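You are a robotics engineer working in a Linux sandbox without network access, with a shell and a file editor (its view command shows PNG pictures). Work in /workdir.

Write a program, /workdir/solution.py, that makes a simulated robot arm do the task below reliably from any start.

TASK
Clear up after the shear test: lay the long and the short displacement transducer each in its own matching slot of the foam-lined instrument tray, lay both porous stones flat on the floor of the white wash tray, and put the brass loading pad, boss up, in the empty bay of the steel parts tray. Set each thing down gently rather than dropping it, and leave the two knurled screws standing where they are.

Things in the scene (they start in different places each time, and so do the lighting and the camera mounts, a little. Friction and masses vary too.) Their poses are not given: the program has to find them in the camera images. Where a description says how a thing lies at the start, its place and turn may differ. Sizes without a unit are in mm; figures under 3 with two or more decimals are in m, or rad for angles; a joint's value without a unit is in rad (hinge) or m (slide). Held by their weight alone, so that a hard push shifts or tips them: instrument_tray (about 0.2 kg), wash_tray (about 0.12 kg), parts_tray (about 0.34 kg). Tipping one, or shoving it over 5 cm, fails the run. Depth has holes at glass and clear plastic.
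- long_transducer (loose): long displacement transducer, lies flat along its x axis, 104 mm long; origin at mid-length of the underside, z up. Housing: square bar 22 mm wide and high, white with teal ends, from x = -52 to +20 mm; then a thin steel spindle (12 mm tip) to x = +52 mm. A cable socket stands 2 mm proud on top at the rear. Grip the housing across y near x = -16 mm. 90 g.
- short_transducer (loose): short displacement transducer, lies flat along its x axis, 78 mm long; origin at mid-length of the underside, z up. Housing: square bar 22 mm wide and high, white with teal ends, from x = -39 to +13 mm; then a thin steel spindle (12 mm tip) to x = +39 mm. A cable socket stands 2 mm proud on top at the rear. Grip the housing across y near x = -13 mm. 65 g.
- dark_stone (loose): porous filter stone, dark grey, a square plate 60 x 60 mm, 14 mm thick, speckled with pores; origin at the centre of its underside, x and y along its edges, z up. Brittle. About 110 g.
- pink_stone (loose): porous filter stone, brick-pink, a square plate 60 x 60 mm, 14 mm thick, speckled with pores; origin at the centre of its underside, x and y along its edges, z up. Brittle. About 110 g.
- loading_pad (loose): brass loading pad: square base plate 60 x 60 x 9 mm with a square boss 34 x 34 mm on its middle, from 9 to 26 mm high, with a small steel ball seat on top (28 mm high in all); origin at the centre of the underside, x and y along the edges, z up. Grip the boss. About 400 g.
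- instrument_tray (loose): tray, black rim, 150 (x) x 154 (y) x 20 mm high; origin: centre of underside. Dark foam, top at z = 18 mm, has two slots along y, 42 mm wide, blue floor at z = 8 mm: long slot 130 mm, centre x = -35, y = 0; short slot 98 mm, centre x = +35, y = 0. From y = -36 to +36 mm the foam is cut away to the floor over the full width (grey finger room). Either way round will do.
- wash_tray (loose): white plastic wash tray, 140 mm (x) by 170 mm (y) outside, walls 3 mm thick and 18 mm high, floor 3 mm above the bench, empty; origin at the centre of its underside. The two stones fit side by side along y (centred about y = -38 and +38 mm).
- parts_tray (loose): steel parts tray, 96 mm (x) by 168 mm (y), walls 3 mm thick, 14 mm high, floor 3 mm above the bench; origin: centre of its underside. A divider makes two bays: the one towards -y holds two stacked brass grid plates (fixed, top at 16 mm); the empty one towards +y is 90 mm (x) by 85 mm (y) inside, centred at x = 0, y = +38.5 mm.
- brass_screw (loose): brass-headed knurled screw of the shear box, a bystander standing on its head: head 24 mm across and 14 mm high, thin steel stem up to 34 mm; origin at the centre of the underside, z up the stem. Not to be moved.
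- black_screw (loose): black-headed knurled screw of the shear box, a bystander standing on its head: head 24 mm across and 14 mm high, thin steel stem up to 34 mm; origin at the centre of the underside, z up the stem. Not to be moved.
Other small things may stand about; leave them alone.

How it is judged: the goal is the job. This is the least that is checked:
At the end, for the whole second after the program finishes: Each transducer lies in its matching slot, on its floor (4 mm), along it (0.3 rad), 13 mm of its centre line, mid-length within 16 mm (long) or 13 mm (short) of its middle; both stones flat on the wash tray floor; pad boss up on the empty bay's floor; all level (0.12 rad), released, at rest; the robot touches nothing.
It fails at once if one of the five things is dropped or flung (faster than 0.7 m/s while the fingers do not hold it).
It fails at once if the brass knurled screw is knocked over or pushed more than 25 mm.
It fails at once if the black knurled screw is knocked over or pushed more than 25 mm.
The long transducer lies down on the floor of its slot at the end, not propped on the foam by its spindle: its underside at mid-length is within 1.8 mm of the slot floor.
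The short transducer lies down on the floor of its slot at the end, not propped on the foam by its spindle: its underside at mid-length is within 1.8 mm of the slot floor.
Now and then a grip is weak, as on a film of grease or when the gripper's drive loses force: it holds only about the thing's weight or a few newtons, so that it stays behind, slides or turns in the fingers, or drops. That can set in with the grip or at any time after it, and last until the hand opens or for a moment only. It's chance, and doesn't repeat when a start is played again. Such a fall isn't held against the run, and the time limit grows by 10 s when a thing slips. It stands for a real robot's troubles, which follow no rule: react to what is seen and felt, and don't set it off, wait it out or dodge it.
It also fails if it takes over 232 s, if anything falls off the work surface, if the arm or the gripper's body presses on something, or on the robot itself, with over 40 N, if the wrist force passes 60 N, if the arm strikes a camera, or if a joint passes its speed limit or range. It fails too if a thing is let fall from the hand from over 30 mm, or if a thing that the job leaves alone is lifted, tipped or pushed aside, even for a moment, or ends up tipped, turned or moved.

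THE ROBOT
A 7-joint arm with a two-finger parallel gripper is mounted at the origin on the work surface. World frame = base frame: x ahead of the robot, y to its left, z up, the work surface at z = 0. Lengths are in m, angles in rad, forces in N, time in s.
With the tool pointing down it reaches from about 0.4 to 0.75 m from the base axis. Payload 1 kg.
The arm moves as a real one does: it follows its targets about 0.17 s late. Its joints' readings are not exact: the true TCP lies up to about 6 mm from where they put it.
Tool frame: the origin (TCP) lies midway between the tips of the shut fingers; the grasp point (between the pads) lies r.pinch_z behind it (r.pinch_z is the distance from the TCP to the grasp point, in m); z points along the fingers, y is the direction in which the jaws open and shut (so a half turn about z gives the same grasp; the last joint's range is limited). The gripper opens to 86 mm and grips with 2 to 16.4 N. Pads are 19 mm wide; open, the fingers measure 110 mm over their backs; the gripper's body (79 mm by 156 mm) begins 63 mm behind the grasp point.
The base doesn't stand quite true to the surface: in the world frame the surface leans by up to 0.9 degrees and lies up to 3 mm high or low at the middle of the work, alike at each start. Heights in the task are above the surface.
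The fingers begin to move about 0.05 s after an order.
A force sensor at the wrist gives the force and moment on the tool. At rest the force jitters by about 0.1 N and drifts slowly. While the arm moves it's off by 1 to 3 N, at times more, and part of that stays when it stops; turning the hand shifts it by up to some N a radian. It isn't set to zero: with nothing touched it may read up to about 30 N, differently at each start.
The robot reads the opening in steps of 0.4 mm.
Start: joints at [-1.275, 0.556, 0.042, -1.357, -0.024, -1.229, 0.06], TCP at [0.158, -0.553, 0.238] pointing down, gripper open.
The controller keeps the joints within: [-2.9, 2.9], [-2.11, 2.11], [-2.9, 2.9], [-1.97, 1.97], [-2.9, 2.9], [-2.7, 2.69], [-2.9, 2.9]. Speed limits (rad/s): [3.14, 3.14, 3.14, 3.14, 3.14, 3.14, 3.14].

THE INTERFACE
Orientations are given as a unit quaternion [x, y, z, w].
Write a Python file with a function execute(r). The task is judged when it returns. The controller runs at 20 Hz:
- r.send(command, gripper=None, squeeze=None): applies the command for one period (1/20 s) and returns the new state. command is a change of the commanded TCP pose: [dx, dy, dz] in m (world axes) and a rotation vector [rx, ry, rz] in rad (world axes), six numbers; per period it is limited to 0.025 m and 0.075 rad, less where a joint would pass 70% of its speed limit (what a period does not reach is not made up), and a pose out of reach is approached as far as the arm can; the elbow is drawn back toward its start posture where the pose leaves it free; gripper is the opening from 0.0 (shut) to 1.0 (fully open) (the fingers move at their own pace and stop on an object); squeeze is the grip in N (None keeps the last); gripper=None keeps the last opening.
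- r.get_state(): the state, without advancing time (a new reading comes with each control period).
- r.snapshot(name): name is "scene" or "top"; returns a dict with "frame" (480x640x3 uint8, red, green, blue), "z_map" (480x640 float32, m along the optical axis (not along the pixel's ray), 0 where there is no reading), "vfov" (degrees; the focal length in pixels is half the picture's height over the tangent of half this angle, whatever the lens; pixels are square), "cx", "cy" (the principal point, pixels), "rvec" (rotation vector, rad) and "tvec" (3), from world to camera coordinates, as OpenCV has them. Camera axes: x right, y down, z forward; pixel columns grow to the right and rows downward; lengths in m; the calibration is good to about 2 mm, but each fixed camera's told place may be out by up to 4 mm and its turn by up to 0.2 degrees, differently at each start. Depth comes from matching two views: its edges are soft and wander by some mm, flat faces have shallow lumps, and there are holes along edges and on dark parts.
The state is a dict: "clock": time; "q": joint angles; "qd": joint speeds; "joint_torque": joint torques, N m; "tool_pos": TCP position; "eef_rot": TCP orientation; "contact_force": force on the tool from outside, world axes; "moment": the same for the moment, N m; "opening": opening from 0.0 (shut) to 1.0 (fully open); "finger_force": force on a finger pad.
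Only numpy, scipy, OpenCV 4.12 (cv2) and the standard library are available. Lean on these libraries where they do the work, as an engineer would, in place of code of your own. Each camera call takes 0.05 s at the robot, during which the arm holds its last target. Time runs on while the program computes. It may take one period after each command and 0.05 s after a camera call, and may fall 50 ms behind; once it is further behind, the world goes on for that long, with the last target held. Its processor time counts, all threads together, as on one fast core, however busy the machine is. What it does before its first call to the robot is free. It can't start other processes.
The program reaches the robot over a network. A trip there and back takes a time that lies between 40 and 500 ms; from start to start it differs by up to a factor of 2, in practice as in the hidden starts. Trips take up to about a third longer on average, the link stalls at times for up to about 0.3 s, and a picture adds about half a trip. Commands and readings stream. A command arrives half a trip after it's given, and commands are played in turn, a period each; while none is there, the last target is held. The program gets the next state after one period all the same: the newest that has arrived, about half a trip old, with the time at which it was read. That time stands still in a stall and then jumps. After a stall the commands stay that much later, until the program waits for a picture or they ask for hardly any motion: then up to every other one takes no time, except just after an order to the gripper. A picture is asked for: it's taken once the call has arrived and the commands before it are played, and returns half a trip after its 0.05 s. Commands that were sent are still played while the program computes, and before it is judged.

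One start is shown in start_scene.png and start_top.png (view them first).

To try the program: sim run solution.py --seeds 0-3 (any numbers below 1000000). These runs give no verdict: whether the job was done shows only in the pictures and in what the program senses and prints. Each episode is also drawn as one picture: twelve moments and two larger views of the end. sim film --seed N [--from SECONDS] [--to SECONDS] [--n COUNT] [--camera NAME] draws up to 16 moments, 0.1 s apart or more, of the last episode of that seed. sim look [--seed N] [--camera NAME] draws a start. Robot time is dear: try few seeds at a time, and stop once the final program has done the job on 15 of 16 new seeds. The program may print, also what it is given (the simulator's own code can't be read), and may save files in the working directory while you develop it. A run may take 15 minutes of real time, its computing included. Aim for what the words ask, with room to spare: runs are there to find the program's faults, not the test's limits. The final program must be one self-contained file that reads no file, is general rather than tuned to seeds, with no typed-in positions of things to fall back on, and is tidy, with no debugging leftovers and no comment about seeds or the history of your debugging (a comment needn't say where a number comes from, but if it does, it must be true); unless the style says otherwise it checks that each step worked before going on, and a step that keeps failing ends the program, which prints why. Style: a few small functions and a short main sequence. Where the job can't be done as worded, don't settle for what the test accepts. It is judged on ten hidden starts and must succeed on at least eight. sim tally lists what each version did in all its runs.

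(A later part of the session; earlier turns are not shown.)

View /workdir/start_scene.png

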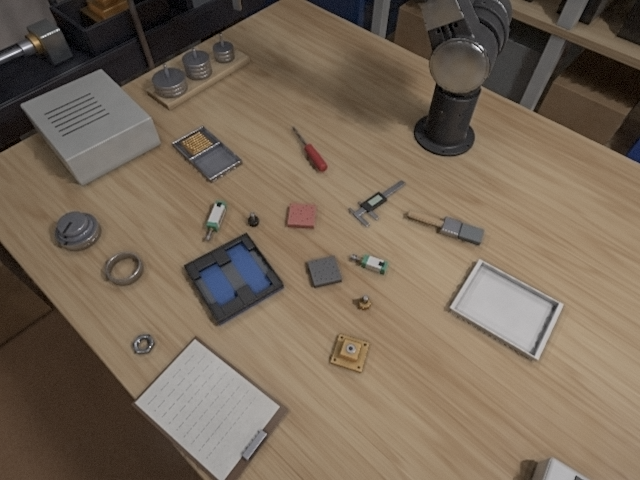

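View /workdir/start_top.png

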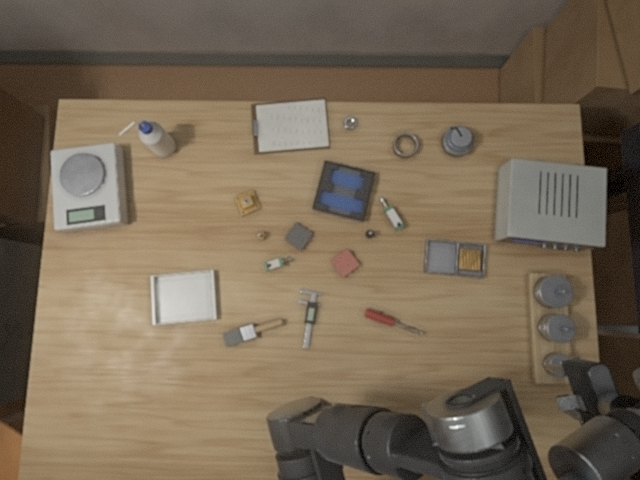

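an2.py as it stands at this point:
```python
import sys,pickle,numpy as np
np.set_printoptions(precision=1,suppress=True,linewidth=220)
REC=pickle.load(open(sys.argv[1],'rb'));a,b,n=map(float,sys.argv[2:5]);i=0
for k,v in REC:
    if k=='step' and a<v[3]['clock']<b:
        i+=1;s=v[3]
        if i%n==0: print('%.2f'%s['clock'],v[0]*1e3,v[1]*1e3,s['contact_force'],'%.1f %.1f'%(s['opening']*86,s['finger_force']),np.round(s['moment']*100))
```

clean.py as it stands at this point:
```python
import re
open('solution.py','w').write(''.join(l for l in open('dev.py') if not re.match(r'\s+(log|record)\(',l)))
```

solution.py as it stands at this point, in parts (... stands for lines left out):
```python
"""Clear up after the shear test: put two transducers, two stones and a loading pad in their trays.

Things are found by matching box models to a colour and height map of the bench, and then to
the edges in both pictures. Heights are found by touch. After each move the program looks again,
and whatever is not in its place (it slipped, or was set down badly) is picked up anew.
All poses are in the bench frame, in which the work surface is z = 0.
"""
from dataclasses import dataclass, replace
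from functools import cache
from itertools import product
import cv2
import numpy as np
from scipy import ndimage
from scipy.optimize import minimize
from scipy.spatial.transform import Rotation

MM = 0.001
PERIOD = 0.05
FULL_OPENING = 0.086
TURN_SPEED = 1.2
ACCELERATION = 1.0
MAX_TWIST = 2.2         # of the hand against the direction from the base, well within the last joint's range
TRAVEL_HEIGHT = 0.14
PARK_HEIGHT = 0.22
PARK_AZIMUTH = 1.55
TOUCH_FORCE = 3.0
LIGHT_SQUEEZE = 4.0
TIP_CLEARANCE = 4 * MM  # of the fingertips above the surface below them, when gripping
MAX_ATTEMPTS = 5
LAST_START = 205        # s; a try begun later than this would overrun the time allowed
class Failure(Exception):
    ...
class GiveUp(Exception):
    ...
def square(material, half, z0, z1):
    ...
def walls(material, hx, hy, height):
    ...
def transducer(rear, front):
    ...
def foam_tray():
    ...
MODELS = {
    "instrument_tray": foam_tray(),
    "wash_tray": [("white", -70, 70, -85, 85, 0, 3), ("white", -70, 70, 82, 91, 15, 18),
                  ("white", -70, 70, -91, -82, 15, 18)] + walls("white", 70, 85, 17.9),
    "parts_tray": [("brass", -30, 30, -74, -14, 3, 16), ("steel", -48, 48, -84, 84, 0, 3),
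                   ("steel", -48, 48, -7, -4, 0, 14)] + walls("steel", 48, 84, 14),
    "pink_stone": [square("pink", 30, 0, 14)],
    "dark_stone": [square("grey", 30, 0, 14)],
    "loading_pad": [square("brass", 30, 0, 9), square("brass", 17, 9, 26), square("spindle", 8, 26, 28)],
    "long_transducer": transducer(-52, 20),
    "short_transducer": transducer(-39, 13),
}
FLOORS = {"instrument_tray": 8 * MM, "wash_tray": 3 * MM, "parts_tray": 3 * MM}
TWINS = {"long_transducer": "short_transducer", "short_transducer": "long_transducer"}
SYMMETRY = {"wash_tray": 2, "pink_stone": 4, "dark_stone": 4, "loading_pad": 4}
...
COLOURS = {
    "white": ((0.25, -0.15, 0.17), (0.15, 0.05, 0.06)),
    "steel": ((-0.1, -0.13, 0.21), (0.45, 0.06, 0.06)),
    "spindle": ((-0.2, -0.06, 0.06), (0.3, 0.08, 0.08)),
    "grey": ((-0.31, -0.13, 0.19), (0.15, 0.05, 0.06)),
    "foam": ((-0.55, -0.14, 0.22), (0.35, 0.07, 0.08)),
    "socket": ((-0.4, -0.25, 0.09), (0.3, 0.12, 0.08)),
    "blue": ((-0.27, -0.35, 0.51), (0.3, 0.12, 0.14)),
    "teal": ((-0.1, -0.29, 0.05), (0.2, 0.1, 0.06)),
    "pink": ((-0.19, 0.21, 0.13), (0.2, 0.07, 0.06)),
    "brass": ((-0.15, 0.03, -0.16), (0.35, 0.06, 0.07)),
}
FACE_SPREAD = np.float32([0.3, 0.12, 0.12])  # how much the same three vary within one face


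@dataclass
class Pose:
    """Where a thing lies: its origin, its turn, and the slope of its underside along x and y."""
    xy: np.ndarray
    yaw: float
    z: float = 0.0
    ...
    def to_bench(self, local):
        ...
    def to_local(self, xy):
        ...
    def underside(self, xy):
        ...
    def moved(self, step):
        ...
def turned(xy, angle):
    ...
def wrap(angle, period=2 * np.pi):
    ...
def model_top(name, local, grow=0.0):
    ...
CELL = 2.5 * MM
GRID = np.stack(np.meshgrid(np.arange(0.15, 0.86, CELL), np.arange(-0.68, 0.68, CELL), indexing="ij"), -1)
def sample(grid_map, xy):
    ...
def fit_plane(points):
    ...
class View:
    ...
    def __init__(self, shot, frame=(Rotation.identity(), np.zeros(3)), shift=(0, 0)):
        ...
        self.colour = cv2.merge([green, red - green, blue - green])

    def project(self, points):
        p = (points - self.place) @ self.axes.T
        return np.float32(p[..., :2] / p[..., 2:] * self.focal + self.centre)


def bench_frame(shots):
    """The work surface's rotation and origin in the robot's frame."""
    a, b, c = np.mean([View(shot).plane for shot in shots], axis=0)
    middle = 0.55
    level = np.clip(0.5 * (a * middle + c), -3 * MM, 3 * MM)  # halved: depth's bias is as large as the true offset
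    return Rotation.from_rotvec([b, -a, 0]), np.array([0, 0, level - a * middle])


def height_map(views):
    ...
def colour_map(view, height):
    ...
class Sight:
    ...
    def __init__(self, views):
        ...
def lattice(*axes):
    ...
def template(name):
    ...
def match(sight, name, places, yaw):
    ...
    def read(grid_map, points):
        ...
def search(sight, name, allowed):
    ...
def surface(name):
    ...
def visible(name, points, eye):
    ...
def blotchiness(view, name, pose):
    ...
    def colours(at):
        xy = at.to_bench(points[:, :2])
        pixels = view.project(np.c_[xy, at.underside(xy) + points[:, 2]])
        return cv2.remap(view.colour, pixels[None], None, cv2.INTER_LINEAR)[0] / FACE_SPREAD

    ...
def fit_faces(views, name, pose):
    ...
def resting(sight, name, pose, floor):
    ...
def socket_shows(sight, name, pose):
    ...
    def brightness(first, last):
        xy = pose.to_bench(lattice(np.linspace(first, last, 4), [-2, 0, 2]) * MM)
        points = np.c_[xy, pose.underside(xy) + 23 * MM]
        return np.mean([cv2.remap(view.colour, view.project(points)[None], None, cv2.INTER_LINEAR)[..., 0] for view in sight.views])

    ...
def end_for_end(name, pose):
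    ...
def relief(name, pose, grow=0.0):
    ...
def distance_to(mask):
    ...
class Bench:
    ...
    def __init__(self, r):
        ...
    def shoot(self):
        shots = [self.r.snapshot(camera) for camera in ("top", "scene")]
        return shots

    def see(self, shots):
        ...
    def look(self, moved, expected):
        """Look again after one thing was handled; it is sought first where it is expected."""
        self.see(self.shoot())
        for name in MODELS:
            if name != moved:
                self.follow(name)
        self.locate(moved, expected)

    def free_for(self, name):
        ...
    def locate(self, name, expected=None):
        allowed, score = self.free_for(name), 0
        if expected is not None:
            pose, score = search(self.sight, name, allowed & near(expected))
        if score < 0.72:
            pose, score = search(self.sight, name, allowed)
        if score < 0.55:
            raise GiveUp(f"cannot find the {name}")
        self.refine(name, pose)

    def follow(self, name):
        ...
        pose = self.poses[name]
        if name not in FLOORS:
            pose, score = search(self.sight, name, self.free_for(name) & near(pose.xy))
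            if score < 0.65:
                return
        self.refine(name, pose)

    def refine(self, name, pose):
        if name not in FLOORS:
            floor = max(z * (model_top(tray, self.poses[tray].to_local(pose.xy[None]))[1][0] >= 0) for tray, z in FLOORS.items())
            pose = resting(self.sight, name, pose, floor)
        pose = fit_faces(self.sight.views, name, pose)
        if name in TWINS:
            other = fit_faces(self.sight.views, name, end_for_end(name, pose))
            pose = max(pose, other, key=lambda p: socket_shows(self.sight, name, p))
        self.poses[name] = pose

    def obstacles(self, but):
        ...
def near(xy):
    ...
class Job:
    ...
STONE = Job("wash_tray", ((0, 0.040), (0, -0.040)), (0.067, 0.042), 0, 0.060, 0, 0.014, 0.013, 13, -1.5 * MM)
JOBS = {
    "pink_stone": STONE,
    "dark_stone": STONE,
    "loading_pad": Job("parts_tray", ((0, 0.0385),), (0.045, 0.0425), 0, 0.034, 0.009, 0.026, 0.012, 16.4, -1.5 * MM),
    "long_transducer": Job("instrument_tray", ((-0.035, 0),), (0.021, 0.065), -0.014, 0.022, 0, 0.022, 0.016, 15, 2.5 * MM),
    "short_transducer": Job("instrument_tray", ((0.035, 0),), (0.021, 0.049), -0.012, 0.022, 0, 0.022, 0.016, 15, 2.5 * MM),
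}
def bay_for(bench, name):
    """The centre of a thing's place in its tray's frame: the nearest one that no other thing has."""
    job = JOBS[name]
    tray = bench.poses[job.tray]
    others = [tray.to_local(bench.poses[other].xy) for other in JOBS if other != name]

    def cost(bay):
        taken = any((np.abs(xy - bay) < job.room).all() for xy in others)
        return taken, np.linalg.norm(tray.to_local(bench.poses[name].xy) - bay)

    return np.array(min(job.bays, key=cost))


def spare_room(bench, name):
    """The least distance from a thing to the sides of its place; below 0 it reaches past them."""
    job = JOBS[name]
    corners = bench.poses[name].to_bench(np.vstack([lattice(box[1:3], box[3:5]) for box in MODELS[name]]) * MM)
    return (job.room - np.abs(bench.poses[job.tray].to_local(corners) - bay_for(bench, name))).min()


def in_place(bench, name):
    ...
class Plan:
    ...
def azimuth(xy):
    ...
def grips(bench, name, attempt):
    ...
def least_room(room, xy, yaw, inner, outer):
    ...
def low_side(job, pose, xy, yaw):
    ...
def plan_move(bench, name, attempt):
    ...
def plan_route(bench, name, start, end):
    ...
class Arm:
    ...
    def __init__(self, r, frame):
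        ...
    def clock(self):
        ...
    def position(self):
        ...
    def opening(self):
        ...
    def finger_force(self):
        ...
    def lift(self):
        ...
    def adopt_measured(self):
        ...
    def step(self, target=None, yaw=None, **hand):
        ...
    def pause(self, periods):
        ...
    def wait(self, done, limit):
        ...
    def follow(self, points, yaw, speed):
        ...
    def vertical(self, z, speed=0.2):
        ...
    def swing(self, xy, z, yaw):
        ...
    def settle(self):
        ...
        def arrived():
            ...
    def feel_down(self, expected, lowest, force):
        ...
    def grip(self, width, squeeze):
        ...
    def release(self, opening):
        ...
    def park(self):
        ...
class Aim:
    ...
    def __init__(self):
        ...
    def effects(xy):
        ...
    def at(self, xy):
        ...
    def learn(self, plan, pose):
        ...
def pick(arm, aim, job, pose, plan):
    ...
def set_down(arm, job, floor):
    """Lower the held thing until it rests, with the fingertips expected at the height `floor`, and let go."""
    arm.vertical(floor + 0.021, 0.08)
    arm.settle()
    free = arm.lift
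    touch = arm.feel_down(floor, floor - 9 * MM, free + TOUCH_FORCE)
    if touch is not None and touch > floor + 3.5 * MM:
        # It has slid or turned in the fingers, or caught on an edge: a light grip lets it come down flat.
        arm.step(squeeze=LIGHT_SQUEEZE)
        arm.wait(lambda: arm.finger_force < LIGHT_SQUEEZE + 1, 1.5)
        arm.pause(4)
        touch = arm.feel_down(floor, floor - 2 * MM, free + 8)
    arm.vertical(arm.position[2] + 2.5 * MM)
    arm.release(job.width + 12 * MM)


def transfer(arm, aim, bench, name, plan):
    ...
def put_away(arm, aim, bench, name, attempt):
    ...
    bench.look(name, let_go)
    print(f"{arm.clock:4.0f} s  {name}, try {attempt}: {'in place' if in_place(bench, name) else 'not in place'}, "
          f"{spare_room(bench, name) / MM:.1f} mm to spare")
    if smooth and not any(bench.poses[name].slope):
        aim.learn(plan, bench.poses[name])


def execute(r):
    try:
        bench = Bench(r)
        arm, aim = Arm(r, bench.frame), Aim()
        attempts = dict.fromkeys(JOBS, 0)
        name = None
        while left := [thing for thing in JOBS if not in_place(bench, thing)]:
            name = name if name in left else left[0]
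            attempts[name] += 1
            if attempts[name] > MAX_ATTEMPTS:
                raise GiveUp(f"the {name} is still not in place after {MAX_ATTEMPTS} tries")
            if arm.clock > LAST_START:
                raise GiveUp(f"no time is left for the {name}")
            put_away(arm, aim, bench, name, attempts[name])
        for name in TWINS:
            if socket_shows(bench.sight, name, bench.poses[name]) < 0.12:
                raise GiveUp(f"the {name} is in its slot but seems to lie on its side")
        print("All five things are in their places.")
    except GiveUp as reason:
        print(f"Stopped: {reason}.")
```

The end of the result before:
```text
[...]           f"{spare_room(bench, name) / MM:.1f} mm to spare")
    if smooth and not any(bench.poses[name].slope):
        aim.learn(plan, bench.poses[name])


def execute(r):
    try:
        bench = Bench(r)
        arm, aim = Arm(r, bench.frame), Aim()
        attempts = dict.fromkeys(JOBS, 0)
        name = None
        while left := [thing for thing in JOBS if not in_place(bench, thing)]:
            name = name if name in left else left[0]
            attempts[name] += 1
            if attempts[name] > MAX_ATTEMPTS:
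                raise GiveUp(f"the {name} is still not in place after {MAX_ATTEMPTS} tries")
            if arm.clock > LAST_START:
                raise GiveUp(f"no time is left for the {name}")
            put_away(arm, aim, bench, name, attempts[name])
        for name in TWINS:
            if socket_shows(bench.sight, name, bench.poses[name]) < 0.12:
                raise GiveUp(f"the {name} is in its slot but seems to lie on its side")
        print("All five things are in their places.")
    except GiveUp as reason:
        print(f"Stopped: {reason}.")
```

```bash
cd /workdir; python3 an2.py runs/r_1799230260_212229.pkl 91.4 94.2 2; python3 ov.py runs/r_1799230260_212229.pkl
```

View /workdir/a.png

```text
91.50 [ 522.1 -230.7    2.3] [ 522.1 -230.7    2.6] [-2.6 27.5  7.8] 37.5 0.0 [ 14.  21. -69.]
91.60 [ 522.1 -230.7    2.3] [ 522.2 -230.8    2.5] [-2.6 27.3  7.9] 37.5 0.0 [ 14.  21. -69.]
91.63 [ 522.1 -230.7    2.3] [ 522.2 -230.8    2.5] [-2.5 27.3  7.8] 37.5 0.0 [ 14.  21. -69.]
91.71 [ 522.1 -230.7    2.3] [ 522.2 -230.8    2.4] [-2.6 27.4  7.9] 37.5 0.0 [ 14.  21. -70.]
91.87 [ 522.1 -230.7    2.3] [ 522.1 -230.8    2.3] [-2.7 27.3  7.9] 37.5 0.0 [ 14.  22. -69.]
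91.98 [ 522.1 -230.7    2.3] [ 522.1 -230.7    2.3] [-2.7 27.4  7.8] 33.9 0.0 [ 14.  22. -69.]
92.09 [ 522.1 -230.7    2.3] [ 522.1 -230.7    2.2] [-2.7 27.2  7.8] 28.2 0.0 [ 14.  21. -68.]
92.19 [ 522.1 -230.7    2.3] [ 521.9 -230.9    2.2] [-2.7 27.   8.1] 22.4 0.3 [ 12.  23. -68.]
92.28 [ 522.1 -230.7    2.3] [ 521.9 -230.9    2.2] [-3.  27.   8.1] 22.0 14.8 [  9.  25. -69.]
92.36 [ 522.1 -230.7    2.3] [ 521.9 -230.9    2.2] [-3.  27.2  8.5] 22.0 14.8 [ 10.  25. -69.]
92.46 [ 522.1 -230.7    3.9] [ 522.  -230.9    2.1] [-2.9 27.   8.4] 22.0 5.0 [  8.  24. -69.]
92.55 [ 522.1 -230.7    8.1] [ 522.  -230.9    2. ] [-2.8 27.   8.3] 22.0 4.8 [  9.  25. -68.]
92.62 [ 522.1 -230.7   14.3] [ 522.  -230.9    2.1] [-3.  27.1  8.3] 22.0 4.8 [  8.  25. -69.]
92.72 [ 522.1 -230.7   21.4] [ 522.  -230.8    2. ] [-2.7 27.   8.5] 22.0 4.8 [  7.  24. -69.]
92.85 [ 522.1 -230.7   28.7] [ 522.  -230.8    1.9] [-2.9 27.   8.4] 22.0 4.8 [  6.  23. -70.]
92.96 [ 522.1 -230.7   35.4] [ 522.  -230.7    1.9] [-2.7 26.9  8.5] 22.0 4.8 [  7.  23. -69.]
93.09 [ 522.1 -230.7   40.7] [ 521.4 -230.1    2. ] [-2.1 27.   6.8] 22.0 4.8 [ 11.  16. -69.]
93.18 [ 522.1 -230.7   43.8] [ 520.4 -229.4    5.7] [-2.6 27.3  6.6] 22.0 4.8 [ 13.  23. -71.]
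93.25 [ 521.9 -230.5   44.2] [ 520.8 -229.7   10.5] [-1.8 27.3  7. ] 22.0 4.8 [ 14.  17. -69.]
93.38 [ 520.8 -228.6   44.2] [ 520.1 -229.4   20.2] [-2.  27.1  7.6] 14.4 0.0 [ 13.  21. -70.]
93.49 [ 518.6 -224.8   44.2] [ 520.  -229.2   28.2] [-2.8 27.3  8. ] 1.4 0.0 [ 14.  21. -70.]
93.59 [ 518.6 -224.8   47.8] [ 521.3 -229.9   35.2] [-2.2 27.4  8.1] 0.4 0.0 [ 14.  20. -69.]
93.66 [ 518.6 -224.8   57.6] [ 521.6 -230.5   38.9] [-3.1 26.9  7.8] 0.4 0.0 [ 13.  21. -69.]
93.66 [ 518.6 -224.8   71.6] [ 521.6 -230.5   38.9] [-3.1 26.9  7.8] 0.4 0.0 [ 13.  21. -69.]
93.66 [ 518.6 -224.8   87.9] [ 521.6 -230.5   38.9] [-3.1 26.9  7.8] 0.4 0.0 [ 13.  21. -69.]
93.97 [ 518.6 -224.8  104.6] [ 522.3 -230.8   44.9] [-2.3 27.4  8. ] 0.4 0.0 [ 13.  20. -69.]
94.03 [ 518.6 -224.8  120. ] [ 522.1 -230.4   45.5] [-2.7 26.9  7.9] 0.4 0.0 [ 10.  18. -68.]
94.12 [ 518.6 -224.8  132.1] [ 520.8 -227.    45. ] [-3.2 27.7  8.1] 0.4 0.0 [ 16.  21. -68.]
pink_stone [1.8 0.9] 3.0 True [[408.0, 413.7], [499.5, -355.8], [688.8, 116.9]]
dark_stone [0.8 0.6] 3.0 True [[408.2, 413.6], [499.2, -356.1], [688.8, 116.8]]
loading_pad [-0.9  0.2] 3.0 True [[408.2, 413.6], [499.3, -356.2], [688.8, 116.7]]
long_transducer [ 171.  -670.2] 0.0 False [[408.2, 413.6], [499.3, -356.2], [688.8, 116.7]]
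long_transducer [  4.3 -12.2] 8.0 True [[408.2, 413.7], [499.3, -356.2], [688.8, 116.7]]
short_transducer [-27.5   3. ] 8.0 False [[408.9, 413.9], [499.3, -356.2], [688.8, 116.7]]
short_transducer [-4.5 12.5] 8.0 True [[409.0, 413.9], [499.3, -356.2], [688.8, 116.7]]
```

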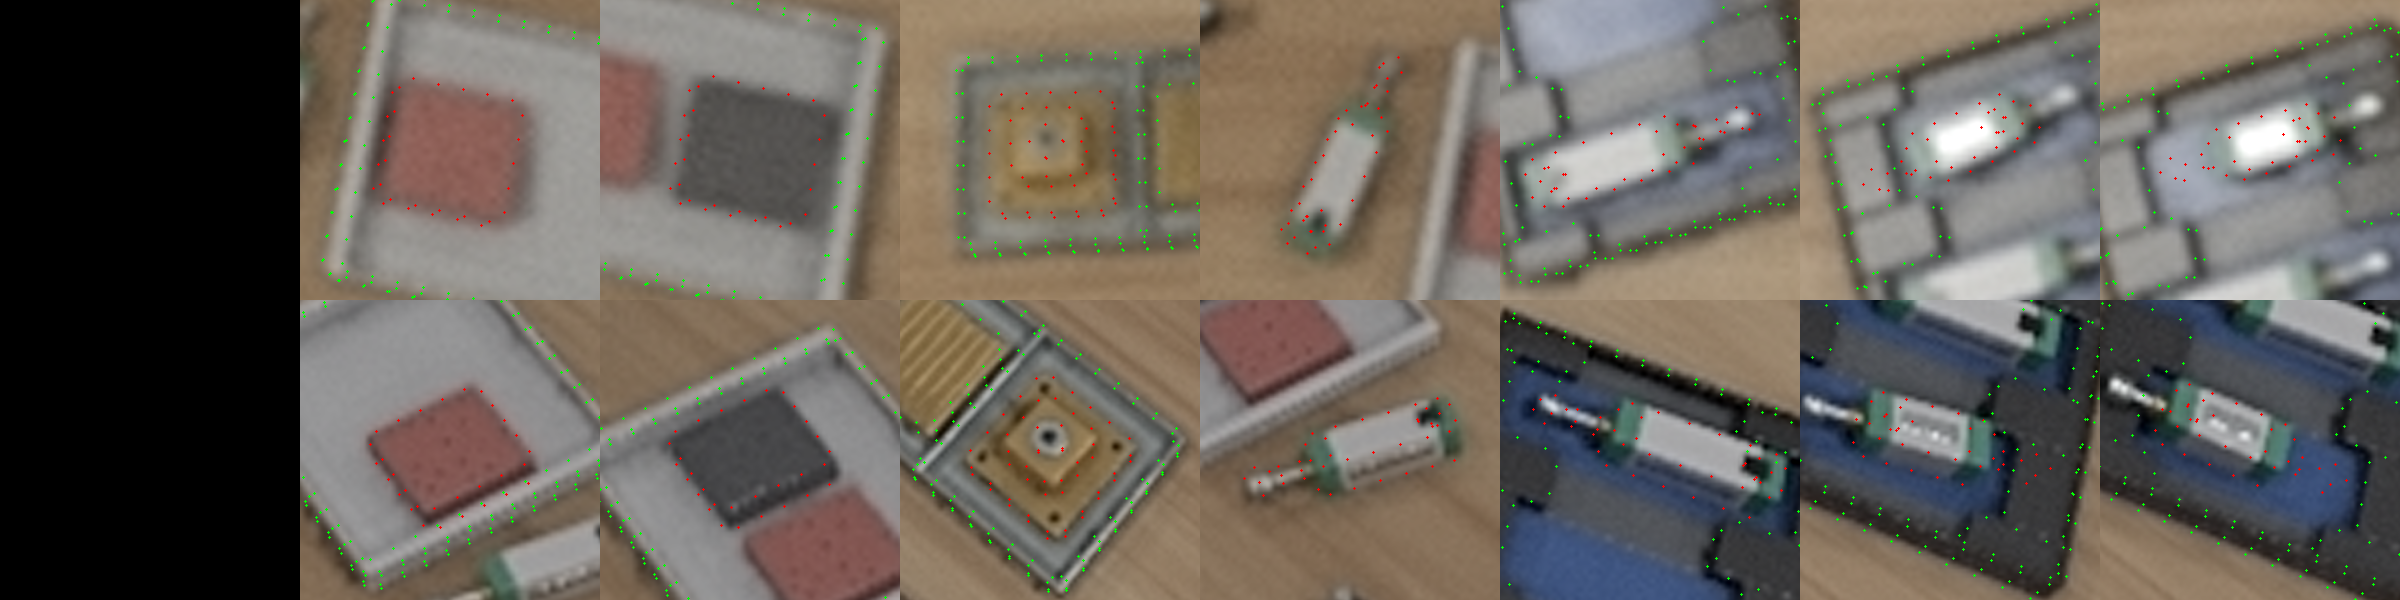

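```bash
cd /workdir; python3 - <<'E'
s=open('dev.py').read()
def rep(a,b):
    global s
    assert a in s,a
    s=s.replace(a,b)
rep('''Things are found by matching box models to a colour and height map of the bench, and then to
the edges in both pictures. Heights are found by touch.''','''Things are found by matching box models to a colour and height map of the bench, and the match
is refined in both pictures. Heights are found by touch.''')
rep('''        shots = [self.r.snapshot(camera) for camera in ("top", "scene")]
        record("shots", shots)
        return shots''','''        return [self.r.snapshot(camera) for camera in ("top", "scene")]''')
rep('''        allowed, score = self.free_for(name), 0
        if expected is not None:
            pose, score = search(self.sight, name, allowed & near(expected))
        if score < 0.72:
            pose, score = search(self.sight, name, allowed)
''','''        """Seek a thing all over the bench, favouring the place where it is expected."""
        allowed = self.free_for(name)
        pose, score = search(self.sight, name, allowed)
        if expected is not None:
            close, close_score = search(self.sight, name, allowed & near(expected))
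            if close_score > score - 0.06:
                pose, score = close, close_score
''')
rep("; it is sought first where it is expected."," and should lie at the expected place.")
rep('''            other = fit_faces(self.sight.views, name, end_for_end(name, pose))
''','''            other = fit_faces(self.sight.views, name, end_for_end(name, pose))
            if socket_shows(self.sight, name, other) > max(socket_shows(self.sight, name, pose), SOCKET_CONTRAST):
                pose = other
''')
rep("            pose = max(pose, other, key=lambda p: socket_shows(self.sight, name, p))\n","")
rep("]) < 0.12:","]) < SOCKET_CONTRAST:")
rep("is in its slot but seems to lie on its side","shows no socket on top; it has rolled over, which the program cannot put right")
rep("vary within one face\n","vary within one face\nSOCKET_CONTRAST = 0.12                       # the least by which a socket is darker than its housing\n")
rep("        touch = arm.feel_down(floor, floor - 2 * MM, free + 8)","        arm.feel_down(floor, floor - 2 * MM, free + 8)")
rep('''            floor = max(z * (model_top(tray, self.poses[tray].to_local(pose.xy[None]))[1][0] >= 0) for tray, z in FLOORS.items())
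            pose = resting(self.sight, name, pose, floor)''','''            pose = resting(self.sight, name, pose, self.floor_at(pose.xy))''')
rep('''    def refine(self''','''    def floor_at(self, xy):
        """The height of the floor of the tray at xy, or else of the bench."""
        for tray, floor in FLOORS.items():
            if model_top(tray, self.poses[tray].to_local(xy[None]))[0][0] > 0:
                return floor
        return 0.0

    def refine(self''')
rep('''        return np.mean([cv2.remap(view.colour, view.project(points)[None], None, cv2.INTER_LINEAR)[..., 0] for view in sight.views])''','''        return np.mean([view.colours_at(points)[:, 0] for view in sight.views])''')
rep('''        pixels = view.project(np.c_[xy, at.underside(xy) + points[:, 2]])
        return cv2.remap(view.colour, pixels[None], None, cv2.INTER_LINEAR)[0] / FACE_SPREAD''','''        return view.colours_at(np.c_[xy, at.underside(xy) + points[:, 2]]) / FACE_SPREAD''')
rep('''

def bench_frame''','''
    def colours_at(self, points):
        return cv2.remap(self.colour, self.project(points)[None], None, cv2.INTER_LINEAR)[0]


def bench_frame''')
rep('''        for name in TWINS:
            if socket_shows(bench.sight, name, bench.poses[name]) < SOCKET_CONTRAST:
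                raise GiveUp(f"the {name} shows no socket on top; it has rolled over, which the program cannot put right")
''','''        check_right_side_up(bench)
''')
rep('''def execute(r):''','''def check_right_side_up(bench):
    for name in TWINS:
        if socket_shows(bench.sight, name, bench.poses[name]) < SOCKET_CONTRAST:
            raise GiveUp(f"the {name} shows no socket on top; it has rolled over, which this program cannot undo")


def execute(r):''')
rep('''    job = JOBS[name]
    route, height''','''    """Pick a thing, carry it and set it down."""
    job = JOBS[name]
    route, height''')
rep("TURN_SPEED = 1.2\n","TURN_SPEED = 1.2        # rad/s\n");rep("ACCELERATION = 1.0\n","ACCELERATION = 1.0      # m/s^2\n")
open('dev.py','w').write(s)
E
python3 clean.py; python3 -m pyflakes solution.py 2>/dev/null; grep -nE "log\(|record\(|seed" solution.py; wc -l solution.py; OMP_NUM_THREADS=1 python3 ov.py runs/r_1799229689_213876.pkl runs/r_1799228947_210635.pkl | cut -c1-50 && sim run solution.py --seeds 100-103
```

```text
183:        red, green, blue = cv2.split(np.log(cv2.GaussianBlur(np.float32(shot["frame"]), (0, 0), 0.6) + 8))
911 solution.py
pink_stone [0.7 2. ] 3.0 True [[374.4, -350.3], [5
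dark_stone [ 0.3 -1. ] 12.8 False [[374.4, -350.3]
dark_stone [0.4 4.2] 3.0 True [[374.4, -350.3], [5
loading_pad [1.8 0.4] 3.0 True [[374.4, -350.4], [
long_transducer [  5.2 -20.4] 8.0 False [[376.2, -
long_transducer [  4.1 -13.8] 8.0 False [[376.1, -
long_transducer [  3.9 -12.5] 8.0 True [[376.2, -3
short_transducer [  7.  -14.5] 11.5 False [[379.0,
short_transducer [  1.1 -12.3] 10.9 False [[353.5,
pink_stone [-1.1  2.8] 9.7 False [[607.7, 55.2], [
pink_stone [-1.  -0.3] 3.0 True [[607.6, 55.2], [3
dark_stone [ 0.5 -2.2] 3.0 True [[607.6, 55.2], [3
loading_pad [-4.4 -1.2] 8.5 False [[607.6, 55.0], 
loading_pad [-4.4 -5.4] 3.0 True [[607.6, 55.0], [
long_transducer [ -3.5 -16.2] 8.0 True [[607.6, 54
short_transducer [ -3.3 -13.5] 8.0 False [[607.6, 
short_transducer [ -2.3 -12.5] 8.0 True [[607.6, 5
seed 100: ran (129.72 s, 5.67 s of it while the program computed)
  peaks (forces smoothed over 0.04 s; joint_speed as a share of its limit): {'wrist_N': 11.81, 'joint_speed': 0.5}
  printed:
      30 s  pink_stone, try 1: in place, 11.9 mm to spare
      54 s  dark_stone, try 1: in place, 10.1 mm to spare
      75 s  loading_pad, try 1: in place, 10.7 mm to spare
      98 s  long_transducer, try 1: in place, 7.5 mm to spare
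     126 s  short_transducer, try 1: in place, 6.9 mm to spare
    All five things are in their places.
seed 101: ran (138.87 s, 5.91 s of it while the program computed)
  peaks (forces smoothed over 0.04 s; joint_speed as a share of its limit): {'wrist_N': 11.0, 'joint_speed': 0.38}
  printed:
      31 s  pink_stone, try 1: in place, 10.7 mm to spare
      53 s  dark_stone, try 1: in place, 10.9 mm to spare
      81 s  loading_pad, try 1: in place, 11.7 mm to spare
     107 s  long_transducer, try 1: in place, 8.5 mm to spare
     135 s  short_transducer, try 1: in place, 9.5 mm to spare
    All five things are in their places.
seed 102: ran (146.5 s, 6.51 s of it while the program computed)
  peaks (forces smoothed over 0.04 s; joint_speed as a share of its limit): {'wrist_N': 15.05, 'joint_speed': 0.27}
  printed:
      33 s  pink_stone, try 1: in place, 11.7 mm to spare
      56 s  dark_stone, try 1: in place, 10.1 mm to spare
    loading_pad: it slipped out of the fingers
      71 s  loading_pad, try 1: not in place, -202.9 mm to spare
      93 s  loading_pad, try 2: in place, 11.3 mm to spare
     119 s  long_transducer, try 1: in place, 6.5 mm to spare
     143 s  short_transducer, try 1: in place, 9.1 mm to spare
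    All five things are in their places.
seed 103: ran (127.82 s, 6.13 s of it while the program computed)
  peaks (forces smoothed over 0.04 s; joint_speed as a share of its limit): {'wrist_N': 14.52, 'joint_speed': 0.25}
  printed:
      29 s  pink_stone, try 1: in place, 10.4 mm to spare
      51 s  dark_stone, try 1: in place, 10.3 mm to spare
      77 s  loading_pad, try 1: in place, 11.9 mm to spare
      99 s  long_transducer, try 1: in place, 8.2 mm to spare
     124 s  short_transducer, try 1: in place, 9.3 mm to spare
    All five things are in their places.
seed 100 drawn, picture: /workdir/pics/film_30_100.png
seed 101 drawn, picture: /workdir/pics/film_30_101.png
seed 102 drawn, picture: /workdir/pics/film_30_102.png
seed 103 drawn, picture: /workdir/pics/film_30_103.png
4 run
```

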